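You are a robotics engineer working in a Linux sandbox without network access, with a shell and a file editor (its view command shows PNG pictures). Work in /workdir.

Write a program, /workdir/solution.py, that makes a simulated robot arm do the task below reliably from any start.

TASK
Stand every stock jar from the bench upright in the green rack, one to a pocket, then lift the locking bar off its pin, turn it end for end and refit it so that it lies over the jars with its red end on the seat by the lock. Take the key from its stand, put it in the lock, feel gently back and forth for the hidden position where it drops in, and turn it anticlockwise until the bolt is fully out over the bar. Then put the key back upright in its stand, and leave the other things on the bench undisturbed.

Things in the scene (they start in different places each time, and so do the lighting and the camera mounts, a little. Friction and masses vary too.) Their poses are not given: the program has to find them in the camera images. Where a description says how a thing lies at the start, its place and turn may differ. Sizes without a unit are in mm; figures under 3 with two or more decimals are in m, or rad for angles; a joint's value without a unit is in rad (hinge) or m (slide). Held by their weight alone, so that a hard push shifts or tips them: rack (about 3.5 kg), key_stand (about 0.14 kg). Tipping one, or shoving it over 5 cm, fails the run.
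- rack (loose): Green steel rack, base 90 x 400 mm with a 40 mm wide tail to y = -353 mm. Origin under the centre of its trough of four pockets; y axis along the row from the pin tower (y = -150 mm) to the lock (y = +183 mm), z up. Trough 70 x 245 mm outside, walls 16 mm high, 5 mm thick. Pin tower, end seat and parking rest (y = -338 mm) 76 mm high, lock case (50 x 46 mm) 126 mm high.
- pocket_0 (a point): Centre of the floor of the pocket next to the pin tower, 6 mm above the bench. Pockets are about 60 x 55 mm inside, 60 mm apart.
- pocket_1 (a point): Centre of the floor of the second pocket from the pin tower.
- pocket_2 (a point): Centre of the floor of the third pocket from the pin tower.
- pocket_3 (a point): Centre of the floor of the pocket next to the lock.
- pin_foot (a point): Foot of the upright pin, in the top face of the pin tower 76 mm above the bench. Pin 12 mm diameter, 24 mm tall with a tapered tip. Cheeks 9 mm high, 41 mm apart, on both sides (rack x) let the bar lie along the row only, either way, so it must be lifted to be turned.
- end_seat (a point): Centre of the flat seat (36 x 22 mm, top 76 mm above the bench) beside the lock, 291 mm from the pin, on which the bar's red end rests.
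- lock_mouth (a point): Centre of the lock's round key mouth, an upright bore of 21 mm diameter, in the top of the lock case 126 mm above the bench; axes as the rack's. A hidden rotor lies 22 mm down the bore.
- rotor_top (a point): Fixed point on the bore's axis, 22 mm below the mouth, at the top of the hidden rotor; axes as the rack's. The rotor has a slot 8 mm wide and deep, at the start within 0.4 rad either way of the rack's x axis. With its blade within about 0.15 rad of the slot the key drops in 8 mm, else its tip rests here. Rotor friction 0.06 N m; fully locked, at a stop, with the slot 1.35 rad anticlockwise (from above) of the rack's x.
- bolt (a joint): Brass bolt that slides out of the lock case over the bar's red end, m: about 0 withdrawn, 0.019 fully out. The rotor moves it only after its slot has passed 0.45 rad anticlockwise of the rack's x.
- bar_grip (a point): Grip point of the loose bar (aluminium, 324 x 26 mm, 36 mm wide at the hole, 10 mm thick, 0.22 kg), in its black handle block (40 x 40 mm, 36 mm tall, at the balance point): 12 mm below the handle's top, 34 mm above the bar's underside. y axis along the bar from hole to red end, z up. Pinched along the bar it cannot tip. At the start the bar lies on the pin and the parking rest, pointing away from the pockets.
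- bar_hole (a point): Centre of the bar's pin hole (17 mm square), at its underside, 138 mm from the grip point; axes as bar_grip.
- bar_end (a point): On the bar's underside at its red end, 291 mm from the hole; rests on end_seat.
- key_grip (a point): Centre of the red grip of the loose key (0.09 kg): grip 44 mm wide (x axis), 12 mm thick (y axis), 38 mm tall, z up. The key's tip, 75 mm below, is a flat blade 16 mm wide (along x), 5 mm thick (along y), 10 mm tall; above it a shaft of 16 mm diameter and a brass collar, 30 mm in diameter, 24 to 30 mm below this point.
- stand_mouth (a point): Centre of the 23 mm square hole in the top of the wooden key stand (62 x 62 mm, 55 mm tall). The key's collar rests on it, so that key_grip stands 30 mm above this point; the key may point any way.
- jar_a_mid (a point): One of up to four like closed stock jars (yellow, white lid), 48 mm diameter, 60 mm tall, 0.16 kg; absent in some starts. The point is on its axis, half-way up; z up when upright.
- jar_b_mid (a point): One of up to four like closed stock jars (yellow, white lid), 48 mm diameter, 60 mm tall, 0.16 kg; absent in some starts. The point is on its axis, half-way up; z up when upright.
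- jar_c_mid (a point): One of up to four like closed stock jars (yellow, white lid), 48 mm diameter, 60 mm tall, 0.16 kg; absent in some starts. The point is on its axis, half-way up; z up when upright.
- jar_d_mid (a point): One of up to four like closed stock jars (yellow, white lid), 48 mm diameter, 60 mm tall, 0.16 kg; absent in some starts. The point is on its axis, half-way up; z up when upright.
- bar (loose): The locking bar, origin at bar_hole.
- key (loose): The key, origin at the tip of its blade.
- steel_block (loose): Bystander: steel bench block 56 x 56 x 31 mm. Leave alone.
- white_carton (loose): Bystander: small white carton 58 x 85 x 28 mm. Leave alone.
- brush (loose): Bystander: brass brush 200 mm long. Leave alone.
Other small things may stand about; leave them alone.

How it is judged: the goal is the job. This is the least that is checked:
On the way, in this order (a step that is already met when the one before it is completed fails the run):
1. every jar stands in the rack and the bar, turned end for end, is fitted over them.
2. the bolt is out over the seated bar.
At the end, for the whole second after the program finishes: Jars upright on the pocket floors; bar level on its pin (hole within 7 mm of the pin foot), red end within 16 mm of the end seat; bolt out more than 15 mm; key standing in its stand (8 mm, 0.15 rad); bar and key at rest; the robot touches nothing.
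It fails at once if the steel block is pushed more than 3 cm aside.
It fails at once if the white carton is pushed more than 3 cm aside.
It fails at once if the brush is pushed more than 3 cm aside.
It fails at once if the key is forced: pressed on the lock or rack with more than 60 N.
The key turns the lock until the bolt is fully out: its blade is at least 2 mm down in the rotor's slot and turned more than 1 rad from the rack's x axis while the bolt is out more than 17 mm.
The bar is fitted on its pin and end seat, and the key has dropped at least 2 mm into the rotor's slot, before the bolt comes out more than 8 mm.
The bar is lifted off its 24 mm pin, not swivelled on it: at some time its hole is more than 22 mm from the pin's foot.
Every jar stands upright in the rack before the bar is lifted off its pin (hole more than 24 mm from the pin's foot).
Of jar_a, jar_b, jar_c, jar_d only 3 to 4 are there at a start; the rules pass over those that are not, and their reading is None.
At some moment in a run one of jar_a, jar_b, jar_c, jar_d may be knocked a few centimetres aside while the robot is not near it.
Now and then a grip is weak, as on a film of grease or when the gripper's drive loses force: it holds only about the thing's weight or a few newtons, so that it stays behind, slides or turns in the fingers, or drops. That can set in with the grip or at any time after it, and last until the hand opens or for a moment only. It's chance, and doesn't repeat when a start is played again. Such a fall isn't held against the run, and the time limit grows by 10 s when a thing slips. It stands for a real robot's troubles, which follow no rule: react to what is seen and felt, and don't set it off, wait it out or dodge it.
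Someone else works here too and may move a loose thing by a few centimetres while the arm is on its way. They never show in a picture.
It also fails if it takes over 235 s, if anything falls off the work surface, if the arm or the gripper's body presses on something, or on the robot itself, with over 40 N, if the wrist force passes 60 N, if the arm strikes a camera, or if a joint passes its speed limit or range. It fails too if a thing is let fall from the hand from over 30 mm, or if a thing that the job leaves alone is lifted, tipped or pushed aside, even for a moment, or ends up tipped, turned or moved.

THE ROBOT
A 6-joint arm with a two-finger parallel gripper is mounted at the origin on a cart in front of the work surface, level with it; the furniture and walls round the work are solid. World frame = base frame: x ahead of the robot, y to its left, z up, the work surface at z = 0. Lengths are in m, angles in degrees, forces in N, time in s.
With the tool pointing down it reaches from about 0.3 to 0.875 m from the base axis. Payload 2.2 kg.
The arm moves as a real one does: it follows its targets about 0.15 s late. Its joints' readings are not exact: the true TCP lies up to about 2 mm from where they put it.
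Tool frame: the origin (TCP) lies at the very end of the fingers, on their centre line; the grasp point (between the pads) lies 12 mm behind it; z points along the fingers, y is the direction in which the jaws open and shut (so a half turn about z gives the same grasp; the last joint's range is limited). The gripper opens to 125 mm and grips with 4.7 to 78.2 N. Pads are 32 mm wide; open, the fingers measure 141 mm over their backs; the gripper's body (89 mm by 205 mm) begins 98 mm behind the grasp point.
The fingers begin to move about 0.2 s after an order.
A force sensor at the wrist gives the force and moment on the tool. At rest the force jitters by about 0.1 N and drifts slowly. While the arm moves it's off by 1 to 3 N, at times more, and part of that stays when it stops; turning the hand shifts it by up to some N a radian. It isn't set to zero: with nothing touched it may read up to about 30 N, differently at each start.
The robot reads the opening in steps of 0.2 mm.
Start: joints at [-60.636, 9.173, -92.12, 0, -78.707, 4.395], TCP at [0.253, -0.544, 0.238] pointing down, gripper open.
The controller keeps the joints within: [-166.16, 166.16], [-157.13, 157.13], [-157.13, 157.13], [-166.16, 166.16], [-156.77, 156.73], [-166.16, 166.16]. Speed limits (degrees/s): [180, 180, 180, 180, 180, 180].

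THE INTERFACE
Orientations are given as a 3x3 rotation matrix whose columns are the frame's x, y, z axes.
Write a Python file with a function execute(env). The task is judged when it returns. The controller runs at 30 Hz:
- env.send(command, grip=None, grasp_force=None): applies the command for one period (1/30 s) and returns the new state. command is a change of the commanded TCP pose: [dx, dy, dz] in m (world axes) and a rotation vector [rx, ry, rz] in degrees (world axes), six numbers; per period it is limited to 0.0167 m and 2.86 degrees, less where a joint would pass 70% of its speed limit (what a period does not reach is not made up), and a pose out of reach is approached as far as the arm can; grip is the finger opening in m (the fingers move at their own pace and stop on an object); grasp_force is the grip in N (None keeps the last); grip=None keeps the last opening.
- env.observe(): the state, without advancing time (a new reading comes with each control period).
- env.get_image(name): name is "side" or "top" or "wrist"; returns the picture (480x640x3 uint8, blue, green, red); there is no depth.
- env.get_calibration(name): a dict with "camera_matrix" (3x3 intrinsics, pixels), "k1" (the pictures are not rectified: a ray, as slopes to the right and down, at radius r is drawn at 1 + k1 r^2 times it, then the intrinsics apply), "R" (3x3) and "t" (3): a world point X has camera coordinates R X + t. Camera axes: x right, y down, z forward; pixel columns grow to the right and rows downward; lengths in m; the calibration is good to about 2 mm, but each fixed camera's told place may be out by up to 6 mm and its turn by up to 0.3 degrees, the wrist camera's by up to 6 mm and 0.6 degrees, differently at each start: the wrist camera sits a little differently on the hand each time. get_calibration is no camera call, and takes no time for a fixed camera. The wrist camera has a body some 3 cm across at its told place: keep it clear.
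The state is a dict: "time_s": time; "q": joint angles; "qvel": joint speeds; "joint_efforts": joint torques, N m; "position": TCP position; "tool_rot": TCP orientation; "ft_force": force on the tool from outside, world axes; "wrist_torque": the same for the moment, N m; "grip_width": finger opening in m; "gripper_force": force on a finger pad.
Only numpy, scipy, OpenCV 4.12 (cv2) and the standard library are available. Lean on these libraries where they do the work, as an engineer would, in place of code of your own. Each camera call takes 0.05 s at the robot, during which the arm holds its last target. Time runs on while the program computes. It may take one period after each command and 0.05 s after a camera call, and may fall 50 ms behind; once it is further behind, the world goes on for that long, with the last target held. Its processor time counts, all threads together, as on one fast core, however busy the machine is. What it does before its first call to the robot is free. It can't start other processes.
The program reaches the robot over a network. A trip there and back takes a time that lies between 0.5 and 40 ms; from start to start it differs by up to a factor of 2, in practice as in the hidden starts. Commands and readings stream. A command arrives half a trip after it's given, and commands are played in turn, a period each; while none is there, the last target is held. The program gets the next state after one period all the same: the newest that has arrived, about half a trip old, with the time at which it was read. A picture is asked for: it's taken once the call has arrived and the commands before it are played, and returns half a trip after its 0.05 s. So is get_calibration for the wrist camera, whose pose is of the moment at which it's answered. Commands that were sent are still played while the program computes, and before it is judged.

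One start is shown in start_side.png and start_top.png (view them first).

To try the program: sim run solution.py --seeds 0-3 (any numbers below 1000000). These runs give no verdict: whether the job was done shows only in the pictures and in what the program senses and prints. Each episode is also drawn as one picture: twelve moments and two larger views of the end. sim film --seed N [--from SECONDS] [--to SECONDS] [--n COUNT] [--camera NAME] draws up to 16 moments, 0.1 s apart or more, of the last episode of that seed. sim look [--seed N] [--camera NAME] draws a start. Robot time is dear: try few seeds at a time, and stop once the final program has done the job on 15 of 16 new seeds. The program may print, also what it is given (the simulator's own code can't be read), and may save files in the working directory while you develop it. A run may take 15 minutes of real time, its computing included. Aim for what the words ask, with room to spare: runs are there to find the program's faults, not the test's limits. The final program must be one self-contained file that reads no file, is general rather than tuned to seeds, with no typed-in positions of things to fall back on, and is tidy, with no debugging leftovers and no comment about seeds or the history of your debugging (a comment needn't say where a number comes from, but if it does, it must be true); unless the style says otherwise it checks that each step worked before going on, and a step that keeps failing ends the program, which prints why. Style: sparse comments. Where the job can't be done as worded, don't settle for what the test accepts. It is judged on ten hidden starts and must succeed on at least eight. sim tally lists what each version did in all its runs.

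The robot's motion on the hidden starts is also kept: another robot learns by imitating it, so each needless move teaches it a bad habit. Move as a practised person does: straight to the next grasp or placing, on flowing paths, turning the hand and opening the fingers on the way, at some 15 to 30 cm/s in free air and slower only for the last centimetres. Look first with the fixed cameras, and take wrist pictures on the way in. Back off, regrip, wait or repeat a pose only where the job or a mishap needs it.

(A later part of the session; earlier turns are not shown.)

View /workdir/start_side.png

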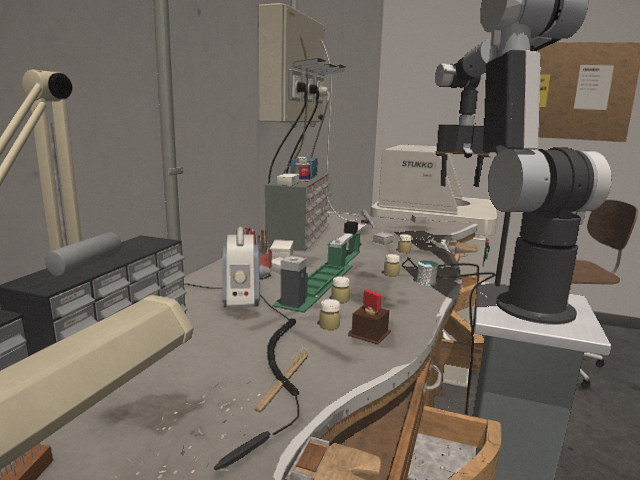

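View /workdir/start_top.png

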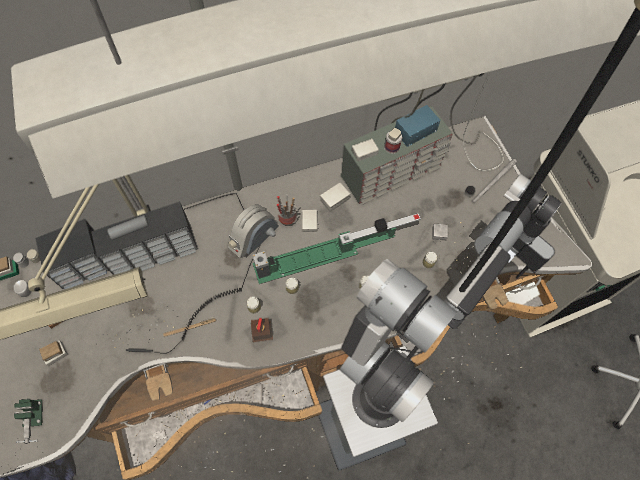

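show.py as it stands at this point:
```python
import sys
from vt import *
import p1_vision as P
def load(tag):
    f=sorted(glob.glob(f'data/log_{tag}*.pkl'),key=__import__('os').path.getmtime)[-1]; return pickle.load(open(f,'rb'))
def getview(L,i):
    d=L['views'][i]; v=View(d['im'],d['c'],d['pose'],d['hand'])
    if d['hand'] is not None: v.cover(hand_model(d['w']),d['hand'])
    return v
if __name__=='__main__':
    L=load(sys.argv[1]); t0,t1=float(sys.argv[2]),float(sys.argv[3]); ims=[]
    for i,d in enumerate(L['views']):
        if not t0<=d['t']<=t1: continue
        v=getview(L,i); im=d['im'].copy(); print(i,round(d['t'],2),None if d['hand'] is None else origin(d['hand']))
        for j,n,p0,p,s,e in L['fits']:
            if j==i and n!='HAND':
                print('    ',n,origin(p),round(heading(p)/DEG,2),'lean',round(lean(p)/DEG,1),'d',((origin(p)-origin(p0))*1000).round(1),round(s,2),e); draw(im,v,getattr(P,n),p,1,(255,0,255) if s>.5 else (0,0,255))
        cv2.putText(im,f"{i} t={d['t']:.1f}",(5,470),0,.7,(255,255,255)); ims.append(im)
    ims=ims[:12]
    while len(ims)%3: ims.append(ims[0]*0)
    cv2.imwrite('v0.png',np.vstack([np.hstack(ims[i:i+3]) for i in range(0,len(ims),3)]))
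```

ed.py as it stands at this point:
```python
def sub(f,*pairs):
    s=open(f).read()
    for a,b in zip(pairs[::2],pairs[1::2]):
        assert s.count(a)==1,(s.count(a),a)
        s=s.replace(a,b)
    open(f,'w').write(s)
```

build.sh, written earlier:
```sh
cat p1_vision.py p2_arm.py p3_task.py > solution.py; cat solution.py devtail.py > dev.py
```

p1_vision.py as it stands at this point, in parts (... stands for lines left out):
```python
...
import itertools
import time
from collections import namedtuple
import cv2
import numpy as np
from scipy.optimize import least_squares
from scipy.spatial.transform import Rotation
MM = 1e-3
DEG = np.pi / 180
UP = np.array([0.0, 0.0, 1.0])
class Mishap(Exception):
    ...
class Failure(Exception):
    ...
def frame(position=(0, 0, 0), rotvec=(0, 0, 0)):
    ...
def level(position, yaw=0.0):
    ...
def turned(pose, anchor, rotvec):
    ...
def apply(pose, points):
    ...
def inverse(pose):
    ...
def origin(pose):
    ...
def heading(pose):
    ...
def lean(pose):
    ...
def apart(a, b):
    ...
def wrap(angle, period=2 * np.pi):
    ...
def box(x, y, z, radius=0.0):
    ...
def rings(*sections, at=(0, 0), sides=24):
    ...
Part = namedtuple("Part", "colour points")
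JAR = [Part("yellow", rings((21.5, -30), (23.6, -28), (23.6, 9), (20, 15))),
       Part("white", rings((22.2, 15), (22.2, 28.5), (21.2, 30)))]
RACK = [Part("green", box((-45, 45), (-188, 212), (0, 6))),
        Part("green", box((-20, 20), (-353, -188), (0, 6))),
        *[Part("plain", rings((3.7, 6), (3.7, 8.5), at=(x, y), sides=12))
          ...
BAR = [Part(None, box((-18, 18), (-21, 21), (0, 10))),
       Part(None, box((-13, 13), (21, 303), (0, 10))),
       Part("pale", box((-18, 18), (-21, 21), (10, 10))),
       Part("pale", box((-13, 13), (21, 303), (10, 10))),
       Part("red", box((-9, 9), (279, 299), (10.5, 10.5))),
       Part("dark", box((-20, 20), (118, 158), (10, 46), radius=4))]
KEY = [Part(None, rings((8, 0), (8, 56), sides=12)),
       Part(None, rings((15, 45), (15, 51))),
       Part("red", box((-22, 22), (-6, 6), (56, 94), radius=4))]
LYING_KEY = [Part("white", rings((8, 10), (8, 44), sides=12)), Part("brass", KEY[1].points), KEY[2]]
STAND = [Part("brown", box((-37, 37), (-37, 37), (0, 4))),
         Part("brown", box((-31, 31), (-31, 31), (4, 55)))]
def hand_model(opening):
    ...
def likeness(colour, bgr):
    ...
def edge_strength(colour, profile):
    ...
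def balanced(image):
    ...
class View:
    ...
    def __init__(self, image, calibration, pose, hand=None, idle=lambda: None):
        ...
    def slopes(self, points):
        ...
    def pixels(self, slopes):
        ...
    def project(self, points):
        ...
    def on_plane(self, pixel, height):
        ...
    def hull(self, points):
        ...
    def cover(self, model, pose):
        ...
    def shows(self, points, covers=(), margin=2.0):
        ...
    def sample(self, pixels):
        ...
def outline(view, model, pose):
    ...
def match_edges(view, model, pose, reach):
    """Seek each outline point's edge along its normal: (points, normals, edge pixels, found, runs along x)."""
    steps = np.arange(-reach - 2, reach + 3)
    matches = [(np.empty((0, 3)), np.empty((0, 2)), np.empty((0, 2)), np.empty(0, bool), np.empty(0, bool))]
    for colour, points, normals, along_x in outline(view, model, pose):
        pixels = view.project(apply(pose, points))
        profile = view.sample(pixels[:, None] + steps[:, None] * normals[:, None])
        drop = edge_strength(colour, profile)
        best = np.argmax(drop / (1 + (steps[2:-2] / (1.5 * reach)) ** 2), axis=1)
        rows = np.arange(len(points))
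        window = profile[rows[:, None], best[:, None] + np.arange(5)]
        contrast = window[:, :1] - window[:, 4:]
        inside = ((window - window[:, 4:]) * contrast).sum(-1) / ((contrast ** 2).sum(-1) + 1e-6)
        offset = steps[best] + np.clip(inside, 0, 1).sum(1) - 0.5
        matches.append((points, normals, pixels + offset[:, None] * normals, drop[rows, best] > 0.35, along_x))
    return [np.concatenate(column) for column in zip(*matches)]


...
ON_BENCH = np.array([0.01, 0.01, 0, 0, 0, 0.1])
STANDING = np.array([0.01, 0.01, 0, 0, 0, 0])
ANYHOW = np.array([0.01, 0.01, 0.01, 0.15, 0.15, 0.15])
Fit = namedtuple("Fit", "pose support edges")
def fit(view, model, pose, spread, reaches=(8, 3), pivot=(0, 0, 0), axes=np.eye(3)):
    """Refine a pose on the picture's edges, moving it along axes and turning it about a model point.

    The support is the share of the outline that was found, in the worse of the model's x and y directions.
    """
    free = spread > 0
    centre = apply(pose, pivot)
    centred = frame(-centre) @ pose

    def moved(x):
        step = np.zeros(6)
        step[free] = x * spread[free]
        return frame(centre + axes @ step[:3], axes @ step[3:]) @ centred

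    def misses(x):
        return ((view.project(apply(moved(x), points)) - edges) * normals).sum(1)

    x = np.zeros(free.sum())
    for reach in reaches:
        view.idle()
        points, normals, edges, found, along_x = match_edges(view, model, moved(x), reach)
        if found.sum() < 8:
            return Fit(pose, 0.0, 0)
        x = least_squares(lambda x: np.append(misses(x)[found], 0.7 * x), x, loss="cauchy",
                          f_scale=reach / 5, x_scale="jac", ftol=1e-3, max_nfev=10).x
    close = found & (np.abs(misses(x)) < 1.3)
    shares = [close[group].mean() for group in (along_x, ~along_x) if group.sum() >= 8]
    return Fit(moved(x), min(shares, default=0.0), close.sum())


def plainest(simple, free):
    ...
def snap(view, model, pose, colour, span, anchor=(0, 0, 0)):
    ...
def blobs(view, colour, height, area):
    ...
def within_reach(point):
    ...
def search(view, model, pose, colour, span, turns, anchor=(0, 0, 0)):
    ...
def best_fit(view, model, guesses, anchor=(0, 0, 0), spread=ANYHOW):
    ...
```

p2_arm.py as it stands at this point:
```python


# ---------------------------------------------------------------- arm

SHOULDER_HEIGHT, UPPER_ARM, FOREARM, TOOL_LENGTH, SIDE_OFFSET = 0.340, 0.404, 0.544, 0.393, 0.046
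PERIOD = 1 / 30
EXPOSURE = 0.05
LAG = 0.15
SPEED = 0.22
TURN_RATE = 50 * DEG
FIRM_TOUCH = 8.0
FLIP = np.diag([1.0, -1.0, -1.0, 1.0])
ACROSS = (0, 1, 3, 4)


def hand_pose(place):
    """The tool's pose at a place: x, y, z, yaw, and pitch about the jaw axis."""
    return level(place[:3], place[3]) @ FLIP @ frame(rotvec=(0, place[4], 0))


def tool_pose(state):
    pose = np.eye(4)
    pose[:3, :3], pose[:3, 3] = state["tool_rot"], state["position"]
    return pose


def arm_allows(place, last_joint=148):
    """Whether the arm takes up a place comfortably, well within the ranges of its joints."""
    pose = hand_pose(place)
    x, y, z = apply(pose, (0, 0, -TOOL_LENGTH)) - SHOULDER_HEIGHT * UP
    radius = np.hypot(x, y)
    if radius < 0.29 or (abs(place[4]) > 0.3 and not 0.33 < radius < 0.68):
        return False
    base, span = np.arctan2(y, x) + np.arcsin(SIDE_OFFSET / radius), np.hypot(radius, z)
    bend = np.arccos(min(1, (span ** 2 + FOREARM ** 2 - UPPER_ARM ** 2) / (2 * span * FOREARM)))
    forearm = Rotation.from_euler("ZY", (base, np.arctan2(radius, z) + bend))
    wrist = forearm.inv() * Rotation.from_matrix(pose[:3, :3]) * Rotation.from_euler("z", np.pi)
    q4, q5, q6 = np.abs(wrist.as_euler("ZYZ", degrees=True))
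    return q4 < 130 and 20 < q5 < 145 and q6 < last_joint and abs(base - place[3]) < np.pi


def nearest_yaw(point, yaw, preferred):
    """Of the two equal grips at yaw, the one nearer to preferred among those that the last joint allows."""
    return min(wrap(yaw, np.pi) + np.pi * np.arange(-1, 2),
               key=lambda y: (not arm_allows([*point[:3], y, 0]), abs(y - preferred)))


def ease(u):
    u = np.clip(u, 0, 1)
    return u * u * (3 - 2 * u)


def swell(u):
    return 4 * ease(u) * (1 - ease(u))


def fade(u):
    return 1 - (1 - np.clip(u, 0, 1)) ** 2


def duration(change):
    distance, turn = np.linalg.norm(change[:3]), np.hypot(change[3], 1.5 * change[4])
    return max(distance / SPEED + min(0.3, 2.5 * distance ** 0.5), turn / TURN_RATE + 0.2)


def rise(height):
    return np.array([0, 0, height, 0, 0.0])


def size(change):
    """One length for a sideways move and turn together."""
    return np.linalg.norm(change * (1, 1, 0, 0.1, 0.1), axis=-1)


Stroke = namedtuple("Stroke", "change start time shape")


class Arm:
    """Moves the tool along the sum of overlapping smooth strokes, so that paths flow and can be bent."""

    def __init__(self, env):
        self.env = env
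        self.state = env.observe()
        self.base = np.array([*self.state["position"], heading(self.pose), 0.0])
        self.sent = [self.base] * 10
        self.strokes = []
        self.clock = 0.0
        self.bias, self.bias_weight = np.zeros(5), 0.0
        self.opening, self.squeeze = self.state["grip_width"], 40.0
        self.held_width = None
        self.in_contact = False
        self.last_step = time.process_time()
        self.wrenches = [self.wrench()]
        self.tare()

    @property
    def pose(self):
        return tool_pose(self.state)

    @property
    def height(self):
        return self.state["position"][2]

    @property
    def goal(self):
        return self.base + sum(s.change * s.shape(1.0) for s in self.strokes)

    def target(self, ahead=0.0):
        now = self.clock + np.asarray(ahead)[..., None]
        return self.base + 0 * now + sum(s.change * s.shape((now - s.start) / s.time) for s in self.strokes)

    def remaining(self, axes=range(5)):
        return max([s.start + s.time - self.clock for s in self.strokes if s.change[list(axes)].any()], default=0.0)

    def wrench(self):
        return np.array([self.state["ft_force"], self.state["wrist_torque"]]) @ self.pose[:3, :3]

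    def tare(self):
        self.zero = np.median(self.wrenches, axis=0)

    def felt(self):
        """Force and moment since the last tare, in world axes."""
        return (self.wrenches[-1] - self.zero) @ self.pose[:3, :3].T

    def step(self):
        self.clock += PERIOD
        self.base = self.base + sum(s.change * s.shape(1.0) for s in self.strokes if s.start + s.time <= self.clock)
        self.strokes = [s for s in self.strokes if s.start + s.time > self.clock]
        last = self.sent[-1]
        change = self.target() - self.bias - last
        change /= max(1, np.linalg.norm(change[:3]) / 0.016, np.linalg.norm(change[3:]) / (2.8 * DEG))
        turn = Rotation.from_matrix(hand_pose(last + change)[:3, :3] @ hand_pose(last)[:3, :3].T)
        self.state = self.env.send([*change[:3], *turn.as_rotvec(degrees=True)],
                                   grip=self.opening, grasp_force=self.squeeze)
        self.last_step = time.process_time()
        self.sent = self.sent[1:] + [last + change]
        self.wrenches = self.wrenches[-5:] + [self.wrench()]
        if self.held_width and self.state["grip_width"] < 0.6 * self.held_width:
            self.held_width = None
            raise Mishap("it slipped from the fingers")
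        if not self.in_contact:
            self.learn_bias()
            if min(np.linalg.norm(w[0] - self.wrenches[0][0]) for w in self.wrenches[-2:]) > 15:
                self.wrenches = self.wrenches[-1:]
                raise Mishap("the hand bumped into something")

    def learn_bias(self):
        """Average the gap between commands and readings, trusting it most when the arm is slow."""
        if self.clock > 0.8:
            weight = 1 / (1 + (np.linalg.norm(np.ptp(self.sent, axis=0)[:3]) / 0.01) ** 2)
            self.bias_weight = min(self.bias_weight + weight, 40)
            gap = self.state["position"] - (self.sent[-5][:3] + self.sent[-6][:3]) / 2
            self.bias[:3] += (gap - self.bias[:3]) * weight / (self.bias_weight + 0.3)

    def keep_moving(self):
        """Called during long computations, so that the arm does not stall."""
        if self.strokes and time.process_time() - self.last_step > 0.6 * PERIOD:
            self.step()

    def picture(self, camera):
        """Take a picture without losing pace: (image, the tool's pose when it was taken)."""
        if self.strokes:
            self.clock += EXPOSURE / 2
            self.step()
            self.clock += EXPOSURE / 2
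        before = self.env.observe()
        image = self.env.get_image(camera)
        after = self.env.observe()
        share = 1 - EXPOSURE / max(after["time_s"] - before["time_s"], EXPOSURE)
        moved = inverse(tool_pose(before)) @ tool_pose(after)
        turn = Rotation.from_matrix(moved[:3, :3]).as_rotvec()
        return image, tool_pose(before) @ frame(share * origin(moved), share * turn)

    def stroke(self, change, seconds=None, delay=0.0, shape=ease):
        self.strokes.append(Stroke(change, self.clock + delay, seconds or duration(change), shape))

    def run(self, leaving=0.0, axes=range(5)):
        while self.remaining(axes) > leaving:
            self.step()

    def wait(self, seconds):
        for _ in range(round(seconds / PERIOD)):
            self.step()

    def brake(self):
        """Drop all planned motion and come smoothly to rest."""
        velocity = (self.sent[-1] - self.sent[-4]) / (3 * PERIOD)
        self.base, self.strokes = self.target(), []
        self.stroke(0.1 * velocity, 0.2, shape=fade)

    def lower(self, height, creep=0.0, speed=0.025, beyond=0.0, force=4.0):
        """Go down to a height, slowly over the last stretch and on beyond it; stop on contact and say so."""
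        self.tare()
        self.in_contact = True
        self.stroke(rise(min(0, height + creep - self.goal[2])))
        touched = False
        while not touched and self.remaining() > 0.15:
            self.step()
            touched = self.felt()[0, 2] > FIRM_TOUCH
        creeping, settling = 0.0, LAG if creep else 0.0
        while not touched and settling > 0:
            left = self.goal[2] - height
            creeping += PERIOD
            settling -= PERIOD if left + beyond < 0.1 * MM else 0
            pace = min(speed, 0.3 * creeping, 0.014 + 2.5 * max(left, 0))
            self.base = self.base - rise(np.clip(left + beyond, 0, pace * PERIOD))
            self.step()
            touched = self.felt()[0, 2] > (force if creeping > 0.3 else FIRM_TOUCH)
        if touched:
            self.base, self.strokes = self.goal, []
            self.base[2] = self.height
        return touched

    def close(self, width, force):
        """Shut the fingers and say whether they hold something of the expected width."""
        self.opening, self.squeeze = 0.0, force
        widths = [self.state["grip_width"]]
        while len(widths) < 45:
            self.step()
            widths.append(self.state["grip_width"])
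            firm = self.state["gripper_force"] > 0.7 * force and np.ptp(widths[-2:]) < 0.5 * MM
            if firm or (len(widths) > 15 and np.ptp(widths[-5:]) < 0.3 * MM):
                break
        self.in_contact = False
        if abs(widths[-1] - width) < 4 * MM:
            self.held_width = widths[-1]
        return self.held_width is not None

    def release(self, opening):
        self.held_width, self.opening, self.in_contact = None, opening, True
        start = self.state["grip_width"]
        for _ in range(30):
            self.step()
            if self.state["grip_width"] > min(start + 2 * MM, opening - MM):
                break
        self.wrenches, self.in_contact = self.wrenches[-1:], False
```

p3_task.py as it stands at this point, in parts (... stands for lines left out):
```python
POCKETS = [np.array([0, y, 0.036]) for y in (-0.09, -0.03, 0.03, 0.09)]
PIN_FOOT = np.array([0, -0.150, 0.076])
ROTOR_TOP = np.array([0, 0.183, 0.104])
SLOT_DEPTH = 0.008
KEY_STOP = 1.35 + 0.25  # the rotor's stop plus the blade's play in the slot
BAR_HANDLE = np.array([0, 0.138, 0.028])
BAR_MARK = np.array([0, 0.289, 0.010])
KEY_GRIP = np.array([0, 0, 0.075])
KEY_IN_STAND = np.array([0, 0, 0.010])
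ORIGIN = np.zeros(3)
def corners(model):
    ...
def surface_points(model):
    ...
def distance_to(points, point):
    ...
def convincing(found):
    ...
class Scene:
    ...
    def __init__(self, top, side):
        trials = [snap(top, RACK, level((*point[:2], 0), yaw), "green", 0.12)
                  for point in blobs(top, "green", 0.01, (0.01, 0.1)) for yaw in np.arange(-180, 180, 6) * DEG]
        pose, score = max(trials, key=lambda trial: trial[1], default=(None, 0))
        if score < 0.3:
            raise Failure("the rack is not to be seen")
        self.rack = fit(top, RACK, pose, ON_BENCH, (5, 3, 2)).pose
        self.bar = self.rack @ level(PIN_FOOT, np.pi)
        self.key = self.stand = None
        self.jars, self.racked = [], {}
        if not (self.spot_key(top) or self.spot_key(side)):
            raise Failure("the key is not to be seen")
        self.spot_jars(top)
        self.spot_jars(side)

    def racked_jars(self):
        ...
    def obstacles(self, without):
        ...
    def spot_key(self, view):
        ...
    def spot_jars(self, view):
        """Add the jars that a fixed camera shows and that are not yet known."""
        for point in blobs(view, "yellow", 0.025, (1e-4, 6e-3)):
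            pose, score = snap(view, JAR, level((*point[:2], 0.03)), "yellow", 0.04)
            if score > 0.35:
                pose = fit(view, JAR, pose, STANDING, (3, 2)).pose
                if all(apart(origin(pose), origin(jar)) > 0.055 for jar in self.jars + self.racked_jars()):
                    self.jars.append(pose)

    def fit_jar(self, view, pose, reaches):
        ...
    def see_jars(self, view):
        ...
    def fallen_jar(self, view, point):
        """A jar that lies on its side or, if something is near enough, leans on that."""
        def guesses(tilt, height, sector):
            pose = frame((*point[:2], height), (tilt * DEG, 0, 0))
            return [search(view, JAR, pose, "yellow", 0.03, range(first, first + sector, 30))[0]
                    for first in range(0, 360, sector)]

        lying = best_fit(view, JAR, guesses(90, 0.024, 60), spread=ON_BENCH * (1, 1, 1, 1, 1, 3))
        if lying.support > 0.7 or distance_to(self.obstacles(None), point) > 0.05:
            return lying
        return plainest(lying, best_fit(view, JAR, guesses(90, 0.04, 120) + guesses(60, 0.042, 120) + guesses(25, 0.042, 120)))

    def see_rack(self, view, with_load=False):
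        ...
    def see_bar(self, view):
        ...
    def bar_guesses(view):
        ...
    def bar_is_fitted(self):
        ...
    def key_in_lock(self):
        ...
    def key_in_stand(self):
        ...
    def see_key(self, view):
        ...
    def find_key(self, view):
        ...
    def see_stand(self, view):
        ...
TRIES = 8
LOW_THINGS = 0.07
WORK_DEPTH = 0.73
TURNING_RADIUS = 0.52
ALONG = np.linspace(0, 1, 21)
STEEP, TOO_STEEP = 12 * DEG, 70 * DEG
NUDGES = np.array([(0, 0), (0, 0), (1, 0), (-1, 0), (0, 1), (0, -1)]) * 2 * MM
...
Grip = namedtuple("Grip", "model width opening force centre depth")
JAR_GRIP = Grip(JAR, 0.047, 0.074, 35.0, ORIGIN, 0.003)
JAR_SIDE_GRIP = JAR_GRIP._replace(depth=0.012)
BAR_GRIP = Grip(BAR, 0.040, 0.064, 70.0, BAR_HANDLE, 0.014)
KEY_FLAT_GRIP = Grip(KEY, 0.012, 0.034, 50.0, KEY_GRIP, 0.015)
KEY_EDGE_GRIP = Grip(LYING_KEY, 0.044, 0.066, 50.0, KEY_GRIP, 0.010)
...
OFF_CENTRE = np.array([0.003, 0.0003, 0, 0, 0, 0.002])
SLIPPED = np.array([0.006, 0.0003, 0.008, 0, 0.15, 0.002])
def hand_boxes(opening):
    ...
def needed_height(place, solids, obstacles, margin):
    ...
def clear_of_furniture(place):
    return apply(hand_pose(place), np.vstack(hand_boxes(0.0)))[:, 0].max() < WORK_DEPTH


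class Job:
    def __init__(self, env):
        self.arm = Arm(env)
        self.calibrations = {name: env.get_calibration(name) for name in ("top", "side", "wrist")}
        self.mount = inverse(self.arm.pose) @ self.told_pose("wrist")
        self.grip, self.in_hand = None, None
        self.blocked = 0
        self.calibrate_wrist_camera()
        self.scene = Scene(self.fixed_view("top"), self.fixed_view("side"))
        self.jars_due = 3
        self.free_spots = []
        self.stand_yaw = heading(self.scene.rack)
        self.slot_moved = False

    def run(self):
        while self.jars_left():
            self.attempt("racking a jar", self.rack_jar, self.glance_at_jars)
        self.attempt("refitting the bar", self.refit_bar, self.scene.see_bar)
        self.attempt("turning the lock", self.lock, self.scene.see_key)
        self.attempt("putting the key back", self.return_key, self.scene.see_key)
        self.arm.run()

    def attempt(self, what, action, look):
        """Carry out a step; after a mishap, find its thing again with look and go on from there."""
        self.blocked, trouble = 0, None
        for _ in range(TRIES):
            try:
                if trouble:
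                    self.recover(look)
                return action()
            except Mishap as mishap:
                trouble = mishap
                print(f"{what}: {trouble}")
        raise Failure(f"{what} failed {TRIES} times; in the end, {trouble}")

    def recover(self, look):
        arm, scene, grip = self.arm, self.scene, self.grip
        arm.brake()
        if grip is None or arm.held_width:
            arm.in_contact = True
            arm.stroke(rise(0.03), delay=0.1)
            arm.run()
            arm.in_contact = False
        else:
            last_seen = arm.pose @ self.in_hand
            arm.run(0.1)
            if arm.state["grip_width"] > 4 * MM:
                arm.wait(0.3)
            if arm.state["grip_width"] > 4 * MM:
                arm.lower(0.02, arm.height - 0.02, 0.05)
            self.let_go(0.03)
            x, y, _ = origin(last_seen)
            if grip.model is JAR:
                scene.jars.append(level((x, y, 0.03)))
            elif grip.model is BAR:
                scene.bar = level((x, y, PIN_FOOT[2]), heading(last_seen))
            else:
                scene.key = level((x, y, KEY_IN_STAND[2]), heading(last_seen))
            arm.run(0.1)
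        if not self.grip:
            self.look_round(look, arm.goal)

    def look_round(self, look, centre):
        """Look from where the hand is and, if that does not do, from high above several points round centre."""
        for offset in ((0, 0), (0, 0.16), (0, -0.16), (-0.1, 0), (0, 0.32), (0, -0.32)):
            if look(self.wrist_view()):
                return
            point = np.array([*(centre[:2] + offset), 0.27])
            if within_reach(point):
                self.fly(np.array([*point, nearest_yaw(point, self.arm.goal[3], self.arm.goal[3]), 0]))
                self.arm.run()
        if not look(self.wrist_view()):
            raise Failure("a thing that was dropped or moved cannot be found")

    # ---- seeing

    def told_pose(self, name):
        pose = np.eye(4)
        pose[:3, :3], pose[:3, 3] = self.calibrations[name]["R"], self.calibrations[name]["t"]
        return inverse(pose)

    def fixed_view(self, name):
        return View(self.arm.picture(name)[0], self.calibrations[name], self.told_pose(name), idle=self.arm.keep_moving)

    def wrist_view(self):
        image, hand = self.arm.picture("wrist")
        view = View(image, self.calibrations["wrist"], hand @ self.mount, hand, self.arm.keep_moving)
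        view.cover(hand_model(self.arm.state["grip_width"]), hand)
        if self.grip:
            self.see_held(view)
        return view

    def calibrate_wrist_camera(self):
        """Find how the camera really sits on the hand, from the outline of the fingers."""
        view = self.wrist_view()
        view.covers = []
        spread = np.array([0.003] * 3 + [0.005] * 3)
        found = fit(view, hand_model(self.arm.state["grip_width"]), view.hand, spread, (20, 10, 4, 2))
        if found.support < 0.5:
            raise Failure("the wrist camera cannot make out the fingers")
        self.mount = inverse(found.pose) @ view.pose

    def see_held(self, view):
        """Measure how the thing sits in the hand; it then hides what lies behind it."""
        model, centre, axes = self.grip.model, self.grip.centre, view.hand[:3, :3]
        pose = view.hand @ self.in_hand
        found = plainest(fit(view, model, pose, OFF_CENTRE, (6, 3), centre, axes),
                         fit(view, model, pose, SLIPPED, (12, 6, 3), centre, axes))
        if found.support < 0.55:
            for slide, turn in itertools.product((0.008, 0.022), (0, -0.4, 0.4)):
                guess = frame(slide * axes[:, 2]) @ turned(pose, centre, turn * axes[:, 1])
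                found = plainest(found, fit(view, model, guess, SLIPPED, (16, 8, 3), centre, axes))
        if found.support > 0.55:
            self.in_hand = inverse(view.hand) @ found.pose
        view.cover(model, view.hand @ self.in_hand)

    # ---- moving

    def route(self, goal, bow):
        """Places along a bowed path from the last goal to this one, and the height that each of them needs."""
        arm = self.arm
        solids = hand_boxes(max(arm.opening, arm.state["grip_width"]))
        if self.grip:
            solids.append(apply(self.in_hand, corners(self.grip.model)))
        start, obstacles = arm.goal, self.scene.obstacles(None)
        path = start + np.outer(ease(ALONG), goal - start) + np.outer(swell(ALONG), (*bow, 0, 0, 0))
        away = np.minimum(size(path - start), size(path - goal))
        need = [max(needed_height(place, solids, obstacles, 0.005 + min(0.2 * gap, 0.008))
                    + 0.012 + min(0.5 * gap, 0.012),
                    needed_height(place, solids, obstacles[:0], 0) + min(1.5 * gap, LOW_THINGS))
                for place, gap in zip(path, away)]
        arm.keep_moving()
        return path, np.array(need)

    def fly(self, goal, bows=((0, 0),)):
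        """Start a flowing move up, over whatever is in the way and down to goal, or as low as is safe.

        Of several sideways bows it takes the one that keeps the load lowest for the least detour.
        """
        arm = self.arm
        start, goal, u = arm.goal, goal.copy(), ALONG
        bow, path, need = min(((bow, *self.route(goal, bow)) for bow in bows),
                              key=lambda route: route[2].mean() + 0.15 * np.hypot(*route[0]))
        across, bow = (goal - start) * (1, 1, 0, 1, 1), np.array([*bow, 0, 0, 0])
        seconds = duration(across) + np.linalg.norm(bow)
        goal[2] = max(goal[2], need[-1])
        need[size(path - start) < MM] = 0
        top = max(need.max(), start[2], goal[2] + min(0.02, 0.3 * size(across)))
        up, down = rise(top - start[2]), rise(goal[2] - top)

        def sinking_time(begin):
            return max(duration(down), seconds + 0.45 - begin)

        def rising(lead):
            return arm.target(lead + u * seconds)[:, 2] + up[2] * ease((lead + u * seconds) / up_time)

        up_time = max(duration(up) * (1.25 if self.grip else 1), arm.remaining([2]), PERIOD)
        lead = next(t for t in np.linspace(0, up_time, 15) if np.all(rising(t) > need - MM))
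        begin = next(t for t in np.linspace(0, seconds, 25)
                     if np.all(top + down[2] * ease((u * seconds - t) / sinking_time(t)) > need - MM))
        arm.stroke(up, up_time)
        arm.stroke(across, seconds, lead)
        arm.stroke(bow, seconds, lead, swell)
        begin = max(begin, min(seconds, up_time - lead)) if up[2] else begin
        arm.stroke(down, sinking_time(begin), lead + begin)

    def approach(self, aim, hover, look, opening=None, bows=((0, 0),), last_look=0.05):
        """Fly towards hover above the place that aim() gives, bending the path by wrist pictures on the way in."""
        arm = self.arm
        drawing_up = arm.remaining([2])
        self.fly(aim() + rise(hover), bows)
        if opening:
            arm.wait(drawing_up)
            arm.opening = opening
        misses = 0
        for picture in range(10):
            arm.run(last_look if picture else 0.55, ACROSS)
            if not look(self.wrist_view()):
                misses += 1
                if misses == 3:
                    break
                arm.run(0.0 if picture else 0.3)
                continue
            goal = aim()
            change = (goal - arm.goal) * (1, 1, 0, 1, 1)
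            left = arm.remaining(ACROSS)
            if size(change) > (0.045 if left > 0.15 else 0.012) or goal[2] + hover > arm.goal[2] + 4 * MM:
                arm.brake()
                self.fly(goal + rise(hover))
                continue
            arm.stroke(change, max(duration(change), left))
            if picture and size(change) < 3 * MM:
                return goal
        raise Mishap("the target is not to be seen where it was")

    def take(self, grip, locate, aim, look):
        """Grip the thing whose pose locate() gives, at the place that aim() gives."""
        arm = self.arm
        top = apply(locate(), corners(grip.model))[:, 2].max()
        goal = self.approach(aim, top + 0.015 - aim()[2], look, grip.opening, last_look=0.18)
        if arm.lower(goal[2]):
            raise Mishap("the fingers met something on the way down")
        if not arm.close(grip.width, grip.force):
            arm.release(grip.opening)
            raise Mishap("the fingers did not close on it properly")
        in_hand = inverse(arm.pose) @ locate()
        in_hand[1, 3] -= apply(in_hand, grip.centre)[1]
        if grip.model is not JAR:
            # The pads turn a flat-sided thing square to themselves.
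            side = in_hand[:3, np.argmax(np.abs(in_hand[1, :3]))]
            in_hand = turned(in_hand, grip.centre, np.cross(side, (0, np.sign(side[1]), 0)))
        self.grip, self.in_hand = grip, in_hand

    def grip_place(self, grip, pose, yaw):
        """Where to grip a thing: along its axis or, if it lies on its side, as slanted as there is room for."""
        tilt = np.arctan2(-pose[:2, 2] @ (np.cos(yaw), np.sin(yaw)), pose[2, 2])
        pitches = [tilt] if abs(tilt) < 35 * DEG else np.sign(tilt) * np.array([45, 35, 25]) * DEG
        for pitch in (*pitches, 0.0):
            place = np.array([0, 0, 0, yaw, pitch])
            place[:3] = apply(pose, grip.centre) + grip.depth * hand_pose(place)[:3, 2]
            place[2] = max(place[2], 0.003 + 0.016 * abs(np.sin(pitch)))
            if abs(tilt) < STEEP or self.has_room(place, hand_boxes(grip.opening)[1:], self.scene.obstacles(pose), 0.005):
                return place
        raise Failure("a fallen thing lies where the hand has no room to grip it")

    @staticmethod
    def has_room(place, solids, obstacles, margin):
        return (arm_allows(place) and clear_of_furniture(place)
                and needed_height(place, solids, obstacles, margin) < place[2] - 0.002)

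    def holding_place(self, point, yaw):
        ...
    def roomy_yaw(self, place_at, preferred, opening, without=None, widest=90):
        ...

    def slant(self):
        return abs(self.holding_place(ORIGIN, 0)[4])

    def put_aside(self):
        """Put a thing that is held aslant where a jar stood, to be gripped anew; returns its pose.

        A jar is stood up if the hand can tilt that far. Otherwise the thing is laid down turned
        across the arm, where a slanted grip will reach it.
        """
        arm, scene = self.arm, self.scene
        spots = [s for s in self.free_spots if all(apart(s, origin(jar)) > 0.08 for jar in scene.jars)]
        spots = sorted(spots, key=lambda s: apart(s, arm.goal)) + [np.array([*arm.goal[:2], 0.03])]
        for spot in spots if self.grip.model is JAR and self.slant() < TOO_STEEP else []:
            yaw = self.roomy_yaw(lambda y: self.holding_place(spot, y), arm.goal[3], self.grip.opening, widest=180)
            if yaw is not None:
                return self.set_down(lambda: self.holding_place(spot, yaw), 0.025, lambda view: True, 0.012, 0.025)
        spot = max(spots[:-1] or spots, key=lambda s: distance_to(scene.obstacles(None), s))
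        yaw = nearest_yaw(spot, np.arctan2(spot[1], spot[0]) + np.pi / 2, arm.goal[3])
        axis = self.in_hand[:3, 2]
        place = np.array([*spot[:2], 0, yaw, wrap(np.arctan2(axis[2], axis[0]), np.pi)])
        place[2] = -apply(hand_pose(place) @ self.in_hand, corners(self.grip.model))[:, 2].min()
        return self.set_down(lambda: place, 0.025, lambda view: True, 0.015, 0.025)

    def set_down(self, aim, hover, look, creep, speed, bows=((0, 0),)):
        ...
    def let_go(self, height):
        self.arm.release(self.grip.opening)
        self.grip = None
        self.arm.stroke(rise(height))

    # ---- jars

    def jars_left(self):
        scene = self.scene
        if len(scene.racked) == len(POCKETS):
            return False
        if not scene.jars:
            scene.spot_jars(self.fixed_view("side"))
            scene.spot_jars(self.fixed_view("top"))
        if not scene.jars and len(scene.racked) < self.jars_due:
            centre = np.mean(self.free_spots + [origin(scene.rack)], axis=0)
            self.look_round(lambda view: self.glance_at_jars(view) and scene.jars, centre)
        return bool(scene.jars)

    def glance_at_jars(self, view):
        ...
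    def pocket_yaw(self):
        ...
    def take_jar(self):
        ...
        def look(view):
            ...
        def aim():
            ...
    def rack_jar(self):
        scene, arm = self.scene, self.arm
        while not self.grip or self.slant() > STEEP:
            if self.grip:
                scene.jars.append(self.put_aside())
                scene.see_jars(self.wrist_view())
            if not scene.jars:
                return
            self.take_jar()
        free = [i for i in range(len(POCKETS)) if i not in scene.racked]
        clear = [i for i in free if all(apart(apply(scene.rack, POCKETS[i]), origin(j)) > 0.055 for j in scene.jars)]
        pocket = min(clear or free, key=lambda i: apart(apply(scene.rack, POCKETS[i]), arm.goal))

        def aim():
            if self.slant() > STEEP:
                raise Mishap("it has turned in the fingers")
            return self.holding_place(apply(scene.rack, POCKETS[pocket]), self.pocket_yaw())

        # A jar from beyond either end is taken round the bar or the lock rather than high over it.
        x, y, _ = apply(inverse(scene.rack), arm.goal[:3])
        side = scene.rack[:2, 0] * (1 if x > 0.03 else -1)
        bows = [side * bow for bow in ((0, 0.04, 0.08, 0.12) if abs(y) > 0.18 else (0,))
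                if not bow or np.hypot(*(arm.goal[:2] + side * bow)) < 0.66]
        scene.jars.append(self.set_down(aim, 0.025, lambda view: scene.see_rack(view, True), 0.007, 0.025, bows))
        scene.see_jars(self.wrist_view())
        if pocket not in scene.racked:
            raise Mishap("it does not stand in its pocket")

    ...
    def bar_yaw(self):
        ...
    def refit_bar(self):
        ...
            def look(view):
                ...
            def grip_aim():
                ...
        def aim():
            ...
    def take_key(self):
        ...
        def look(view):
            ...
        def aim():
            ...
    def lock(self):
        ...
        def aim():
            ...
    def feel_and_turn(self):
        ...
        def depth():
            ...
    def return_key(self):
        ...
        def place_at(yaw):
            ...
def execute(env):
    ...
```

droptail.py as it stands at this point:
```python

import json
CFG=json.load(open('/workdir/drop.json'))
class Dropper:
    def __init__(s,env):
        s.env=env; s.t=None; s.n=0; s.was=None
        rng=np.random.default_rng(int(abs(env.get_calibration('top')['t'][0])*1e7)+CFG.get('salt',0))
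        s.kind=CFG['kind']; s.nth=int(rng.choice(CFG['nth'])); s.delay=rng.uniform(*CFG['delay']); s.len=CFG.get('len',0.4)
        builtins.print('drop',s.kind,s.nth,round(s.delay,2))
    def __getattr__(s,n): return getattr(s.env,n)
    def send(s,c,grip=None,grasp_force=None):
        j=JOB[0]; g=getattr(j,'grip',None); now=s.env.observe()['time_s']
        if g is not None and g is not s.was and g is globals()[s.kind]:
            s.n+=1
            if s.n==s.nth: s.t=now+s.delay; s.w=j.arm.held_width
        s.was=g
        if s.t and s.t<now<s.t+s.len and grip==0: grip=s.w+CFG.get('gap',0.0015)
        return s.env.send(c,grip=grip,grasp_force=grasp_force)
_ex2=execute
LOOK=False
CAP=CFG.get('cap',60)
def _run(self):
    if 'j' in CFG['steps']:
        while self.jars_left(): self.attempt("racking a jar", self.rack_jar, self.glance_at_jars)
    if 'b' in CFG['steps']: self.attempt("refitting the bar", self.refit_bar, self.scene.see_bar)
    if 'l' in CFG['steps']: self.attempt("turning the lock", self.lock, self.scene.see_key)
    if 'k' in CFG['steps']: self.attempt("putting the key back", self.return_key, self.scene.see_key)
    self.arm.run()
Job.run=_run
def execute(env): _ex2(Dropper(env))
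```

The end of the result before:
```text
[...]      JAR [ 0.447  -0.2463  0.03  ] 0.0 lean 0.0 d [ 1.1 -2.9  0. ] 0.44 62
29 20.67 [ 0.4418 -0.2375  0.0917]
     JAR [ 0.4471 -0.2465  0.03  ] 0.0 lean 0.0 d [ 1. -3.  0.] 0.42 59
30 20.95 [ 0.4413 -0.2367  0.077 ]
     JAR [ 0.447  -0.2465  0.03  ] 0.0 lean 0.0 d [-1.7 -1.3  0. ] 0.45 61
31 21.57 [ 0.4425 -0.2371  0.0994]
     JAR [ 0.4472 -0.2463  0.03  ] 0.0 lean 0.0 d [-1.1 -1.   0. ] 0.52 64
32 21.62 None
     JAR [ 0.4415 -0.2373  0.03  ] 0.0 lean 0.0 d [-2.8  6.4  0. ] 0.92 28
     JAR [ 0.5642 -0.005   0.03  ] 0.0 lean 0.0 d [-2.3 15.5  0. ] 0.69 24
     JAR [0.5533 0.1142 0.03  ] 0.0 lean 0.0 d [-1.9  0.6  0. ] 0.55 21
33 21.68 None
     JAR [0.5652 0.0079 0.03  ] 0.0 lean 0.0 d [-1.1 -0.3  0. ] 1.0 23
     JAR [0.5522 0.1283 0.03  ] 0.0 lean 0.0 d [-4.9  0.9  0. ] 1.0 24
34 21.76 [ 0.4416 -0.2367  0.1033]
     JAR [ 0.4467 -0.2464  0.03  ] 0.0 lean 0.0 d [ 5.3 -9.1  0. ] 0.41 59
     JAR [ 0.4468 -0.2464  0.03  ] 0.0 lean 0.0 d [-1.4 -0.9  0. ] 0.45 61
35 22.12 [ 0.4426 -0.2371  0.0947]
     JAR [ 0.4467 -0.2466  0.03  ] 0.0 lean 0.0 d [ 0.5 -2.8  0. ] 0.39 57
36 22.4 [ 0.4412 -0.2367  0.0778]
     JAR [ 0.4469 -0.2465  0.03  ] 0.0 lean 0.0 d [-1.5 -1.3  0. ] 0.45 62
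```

```bash
cd /workdir && cat > t7.py <<'E'
from show import *
L=load(sys.argv[1]); ims=[]
for i in map(int,sys.argv[2:]):
    v=getview(L,i)
    p=[f for f in L['fits'] if f[0]==i and f[1]=='JAR'][0][3]
    pts,n,e,found,ax=match_edges(v,JAR,p,3)
    miss=((v.project(apply(p,pts))-e)*n).sum(1)
    im=cv2.resize(L['views'][i]['im'],None,fx=3,fy=3,interpolation=cv2.INTER_CUBIC)
    for a,f,m in zip(v.project(apply(p,pts)),found,miss):
        cv2.circle(im,tuple(np.int32(a*3+1)),2,(0,255,0) if f and abs(m)<1.3 else (255,0,0) if f else (0,0,255),-1)
    c=np.int32(v.project(origin(p))*3); 
    im=cv2.copyMakeBorder(im,400,400,400,400,0)[c[1]:c[1]+800,c[0]:c[0]+800]; ims.append(im)
    print(v.sample(v.project(apply(p,[[0,0,.03],[-.023,0,-.01],[0.023,0,-.01],[0,.04,-.03]]))[None]))
cv2.imwrite('v0.png',np.hstack(ims))
E
python3 t7.py 0.2254 22 24
```

View /workdir/v0.png

```text
[[[228.3358 212.6665 201.9198]
  [225.0262 209.2635 199.4118]
  [116.2186 119.0025 118.6158]
  [151.68   151.8708 151.6634]]]
[[[213.9931 203.8243 194.2108]
  [115.6245 114.6012 111.7323]
  [126.3106 126.6973 123.6832]
  [130.0579 129.0008 126.2234]]]
```

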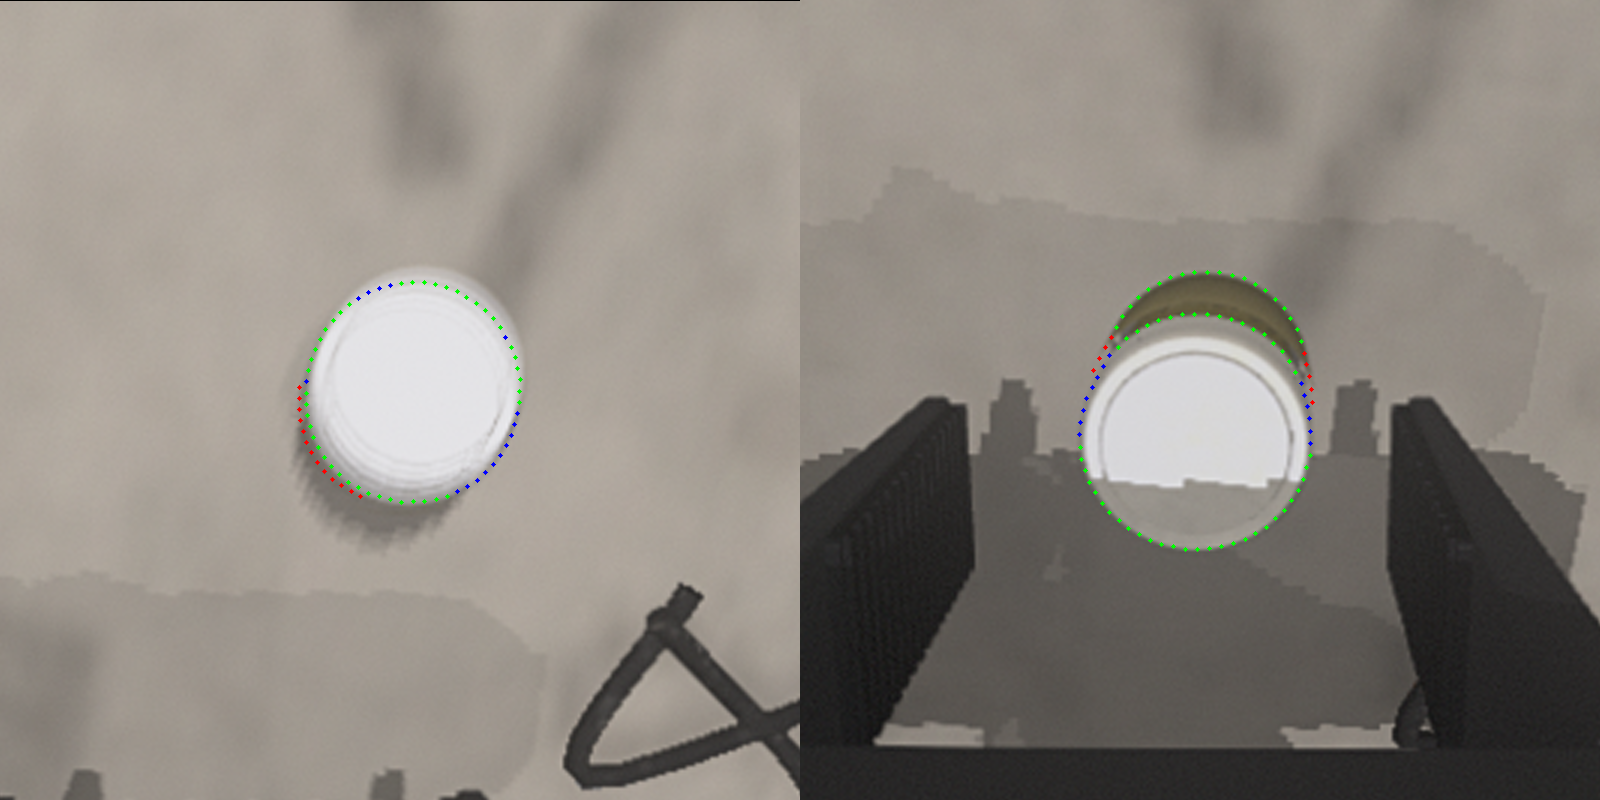

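```bash
cd /workdir && cat > e30.py <<'E'
from ed import sub
sub('p1_vision.py',
'''    """Seek each outline point's edge along its normal: (points, normals, edge pixels, found, runs along x)."""
    steps = np.arange(-reach - 2, reach + 3)
    matches = [(np.empty((0, 3)), np.empty((0, 2)), np.empty((0, 2)), np.empty(0, bool), np.empty(0, bool))]
''','''    """Seek each outline point's edge along its normal: (points, normals, edge pixels, slack, runs along x).

    The slack is how many pixels off the edge may be and still count: none if no edge was found.
    """
    steps = np.arange(-reach - 2, reach + 3)
    matches = [(np.empty((0, 3)), np.empty((0, 2)), np.empty((0, 2)), np.empty(0), np.empty(0, bool))]
''',
'''        matches.append((points, normals, pixels + offset[:, None] * normals, drop[rows, best] > 0.35, along_x))
''','''        slack = (drop[rows, best] > 0.35) * (2.1 if colour == "white" else 1.3)
        matches.append((points, normals, pixels + offset[:, None] * normals, slack, along_x))
''',
'''        points, normals, edges, found, along_x = match_edges(view, model, moved(x), reach)
''','''        points, normals, edges, slack, along_x = match_edges(view, model, moved(x), reach)
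        found = slack > 0
''',
'close = found & (np.abs(misses(x)) < 1.3)','close = np.abs(misses(x)) < slack')
sub('p2_arm.py',
'''def arm_allows(place, last_joint=148):
    """Whether the arm takes up a place comfortably, well within the ranges of its joints."""
    pose = hand_pose(place)
    x, y, z = apply(pose, (0, 0, -TOOL_LENGTH)) - SHOULDER_HEIGHT * UP
    radius = np.hypot(x, y)
    if radius < 0.29 or (abs(place[4]) > 0.3 and not 0.33 < radius < 0.68):
        return False
    base, span = np.arctan2(y, x) + np.arcsin(SIDE_OFFSET / radius), np.hypot(radius, z)
    bend = np.arccos(min(1, (span ** 2 + FOREARM ** 2 - UPPER_ARM ** 2) / (2 * span * FOREARM)))
    forearm = Rotation.from_euler("ZY", (base, np.arctan2(radius, z) + bend))
    wrist = forearm.inv() * Rotation.from_matrix(pose[:3, :3]) * Rotation.from_euler("z", np.pi)
    q4, q5, q6 = np.abs(wrist.as_euler("ZYZ", degrees=True))
    return q4 < 130 and 20 < q5 < 145 and q6 < last_joint and abs(base - place[3]) < np.pi
''','''def posture(place):
    """The wrist's distance from the base axis, and the angles of the base joint and the three wrist joints."""
    pose = hand_pose(place)
    x, y, z = apply(pose, (0, 0, -TOOL_LENGTH)) - SHOULDER_HEIGHT * UP
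    radius = max(np.hypot(x, y), SIDE_OFFSET)
    base, span = np.arctan2(y, x) + np.arcsin(SIDE_OFFSET / radius), np.hypot(radius, z)
    bend = np.arccos(min(1, (span ** 2 + FOREARM ** 2 - UPPER_ARM ** 2) / (2 * span * FOREARM)))
    forearm = Rotation.from_euler("ZY", (base, np.arctan2(radius, z) + bend))
    wrist = forearm.inv() * Rotation.from_matrix(pose[:3, :3]) * Rotation.from_euler("z", np.pi)
    return radius, np.append(base, wrist.as_euler("ZYZ"))


def arm_allows(place, last_joint=148):
    """Whether the arm takes up a place comfortably, well within the ranges of its joints."""
    radius, joints = posture(place)
    q4, q5, q6 = np.abs(joints[1:]) / DEG
    return (radius > 0.29 and (abs(place[4]) < 0.3 or 0.33 < radius < 0.68)
            and q4 < 130 and 20 < q5 < 145 and q6 < last_joint and abs(joints[0] - place[3]) < np.pi)


def joint_time(path):
    """The least time for a path, sampled evenly in time, in which the controller does not hold a joint back."""
    steps = wrap(np.diff([posture(place)[1] for place in path], axis=0))
    return np.abs(steps).max() * len(steps) / JOINT_RATE
''',
'TURN_RATE = 50 * DEG\n','TURN_RATE = 50 * DEG\nJOINT_RATE = 100 * DEG\n',
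'''            self.bias_weight = min(self.bias_weight + weight, 40)
            gap = self.state["position"] - (self.sent[-5][:3] + self.sent[-6][:3]) / 2
''','''            gap = self.state["position"] - (self.sent[-5][:3] + self.sent[-6][:3]) / 2
            out_of_step = weight > 0.9 and np.linalg.norm(gap - self.bias[:3]) > 4 * MM
            self.bias_weight = min(self.bias_weight + weight, 4 if out_of_step else 40)
''')
sub('p3_task.py',
'seconds = duration(across) + np.linalg.norm(bow)','seconds = max(duration(across) + np.linalg.norm(bow), joint_time(path[::2]))',
'''        self.jars, self.racked = [], {}
''','''        self.jars, self.racked, self.sightings = [], {}, []
''',
'''        """Add the jars that a fixed camera shows and that are not yet known."""''',
'''        """Add the jars that a fixed camera shows, unless they are known or close looks have twice found none there."""''',
'''                if all(apart(origin(pose), origin(jar)) > 0.055 for jar in self.jars + self.racked_jars()):
                    self.jars.append(pose)
''','''                new = all(apart(origin(pose), origin(jar)) > 0.055 for jar in self.jars + self.racked_jars())
                if new and sum(apart(origin(pose), spot) < 0.02 for spot in self.sightings) < 2:
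                    self.jars.append(pose)
                    self.sightings.append(origin(pose))
''',
'''        return plainest(lying, best_fit(view, JAR, guesses(90, 0.04, 120) + guesses(60, 0.042, 120) + guesses(25, 0.042, 120)))
''','''        leaning = [guess for tilt in (90, 60, 25) for guess in guesses(tilt, 0.042, 120)]
        return plainest(lying, best_fit(view, JAR, leaning))
''',
'''        while self.jars_left():
            self.attempt("racking a jar", self.rack_jar, self.glance_at_jars)
        self.attempt("refitting''','''        self.rack_jars()
        self.attempt("refitting''',
'''    def jars_left(self):
''','''    def rack_jars(self):
        for _ in range(len(POCKETS) + TRIES):
            if not self.jars_left():
                return
            self.attempt("racking a jar", self.rack_jar, self.glance_at_jars)
        raise Failure("a jar keeps getting lost from sight")

    def jars_left(self):
''',
'''        while not self.grip or self.slant() > STEEP:
            if self.grip:
                scene.jars.append(self.put_aside())
                scene.see_jars(self.wrist_view())
            if not scene.jars:
                return
            self.take_jar()
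''','''        for _ in range(4):
            if self.grip and self.slant() <= STEEP:
                break
            if self.grip:
                scene.jars.append(self.put_aside())
                scene.see_jars(self.wrist_view())
            if not scene.jars:
                return
            self.take_jar()
        if self.slant() > STEEP:
            raise Failure("a fallen jar cannot be stood up")
''',
'''        """Where to grip a thing: along its axis or, if it lies on its side, as slanted as there is room for."""
''','''        place = self.roomy_grip(grip, pose, yaw)
        if place is None:
            raise Failure("a fallen thing lies where the hand has no room to grip it")
        return place

    def roomy_grip(self, grip, pose, yaw):
        """Where to grip a thing: along its axis or, if it lies on its side, as slanted as there is room for."""
''',
'''            if abs(tilt) < STEEP or self.has_room(place, hand_boxes(grip.opening)[1:], self.scene.obstacles(pose), 0.005):
                return place
        raise Failure("a fallen thing lies where the hand has no room to grip it")
''','''            if abs(tilt) < STEEP or self.has_room(place, hand_boxes(grip.opening)[1:], self.scene.obstacles(pose)):
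                return place
        return None
''',
'def has_room(place, solids, obstacles, margin):','def has_room(place, solids, obstacles, margin=0.005):',
'''        A jar is stood up if the hand can tilt that far. Otherwise the thing is laid down turned
        across the arm, where a slanted grip will reach it.
''','''        A jar is stood up if the hand can tilt that far. Otherwise the thing is laid down
        where and how the most slanted grip will reach it.
''',
'''        spot = max(spots[:-1] or spots, key=lambda s: distance_to(scene.obstacles(None), s))
        yaw = nearest_yaw(spot, np.arctan2(spot[1], spot[0]) + np.pi / 2, arm.goal[3])
        axis = self.in_hand[:3, 2]
        place = np.array([*spot[:2], 0, yaw, wrap(np.arctan2(axis[2], axis[0]), np.pi)])
        place[2] = -apply(hand_pose(place) @ self.in_hand, corners(self.grip.model))[:, 2].min()
        return self.set_down(lambda: place, 0.025, lambda view: True, 0.015, 0.025)
''','''        pitch, best = wrap(np.arctan2(self.in_hand[2, 2], self.in_hand[0, 2]), np.pi), (-1, None)
        for spot, turn in itertools.product(spots[:-1] or spots, (90, -90, 45, -45, 135, -135)):
            place = np.array([*spot[:2], 0, np.arctan2(spot[1], spot[0]) + turn * DEG, pitch])
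            place[2] = -apply(hand_pose(place) @ self.in_hand, corners(self.grip.model))[:, 2].min()
            if self.has_room(place + rise(0.01), hand_boxes(self.grip.opening), scene.obstacles(None)):
                regrip = self.roomy_grip(self.grip, hand_pose(place) @ self.in_hand, place[3])
                if regrip is not None and abs(regrip[4]) > best[0]:
                    best = abs(regrip[4]), place
        if best[1] is None:
            raise Failure("there is no room to lay a fallen thing down")
        return self.set_down(lambda: best[1], 0.025, lambda view: True, 0.015, 0.025)
''')
sub('droptail.py','''    if 'j' in CFG['steps']:
        while self.jars_left(): self.attempt("racking a jar", self.rack_jar, self.glance_at_jars)
''','''    if 'j' in CFG['steps']: self.rack_jars()
''')
E
python3 e30.py && sh build.sh && cat > t8.py <<'E'
from show import *
import collections
res=[]
for f in sorted(glob.glob('data/log_*.pkl')):
    L=pickle.load(open(f,'rb')); r=[]
    last={}
    for j,n,p0,p,s,e in L['fits']:
        if n=='JAR' and L['views'][j]['hand'] is not None and lean(p)<.01 and abs(p[2,3]-.03)<1e-4 and e>25:
            v=getview(L,j); g=fit(v,JAR,p,STANDING,(3,)); r.append((s,g.support))
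    r=np.array(r)
    if len(r): print(f,len(r),(r<.55).sum(0),np.median(r,0).round(2))
E
python3 t8.py
```

```text
data/log_0.1989_0.5735.pkl 9 [0 0] [0.83 0.87]
data/log_0.2092_0.5893.pkl 7 [0 0] [0.81 0.91]
data/log_0.2204_0.5886.pkl 14 [1 1] [0.78 0.85]
data/log_0.2207_0.5809.pkl 11 [0 0] [0.71 0.79]
data/log_0.2254_0.5863.pkl 26 [17  1] [0.52 0.71]
data/log_0.2286_0.5745.pkl 6 [0 0] [0.85 0.88]
data/log_0.2314_0.5785.pkl 15 [3 2] [0.83 0.87]
data/log_0.2333_0.5795.pkl 8 [2 0] [0.74 0.79]
data/log_0.2350_0.5904.pkl 15 [0 0] [0.85 0.88]
data/log_0.2404_0.5657.pkl 7 [0 0] [0.73 0.83]
data/log_0.2407_0.5825.pkl 10 [1 1] [0.82 0.88]
data/log_0.2409_0.5681.pkl 6 [0 0] [0.9  0.92]
data/log_0.2420_0.5904.pkl 11 [1 1] [0.77 0.85]
data/log_0.2431_0.5619.pkl 7 [0 0] [0.87 0.9 ]
data/log_0.2436_0.5961.pkl 10 [0 0] [0.79 0.87]
data/log_0.2445_0.5750.pkl 7 [2 1] [0.77 0.83]
data/log_0.2450_0.5659.pkl 17 [2 0] [0.83 0.86]
data/log_0.2455_0.5608.pkl 11 [2 1] [0.8  0.82]
```

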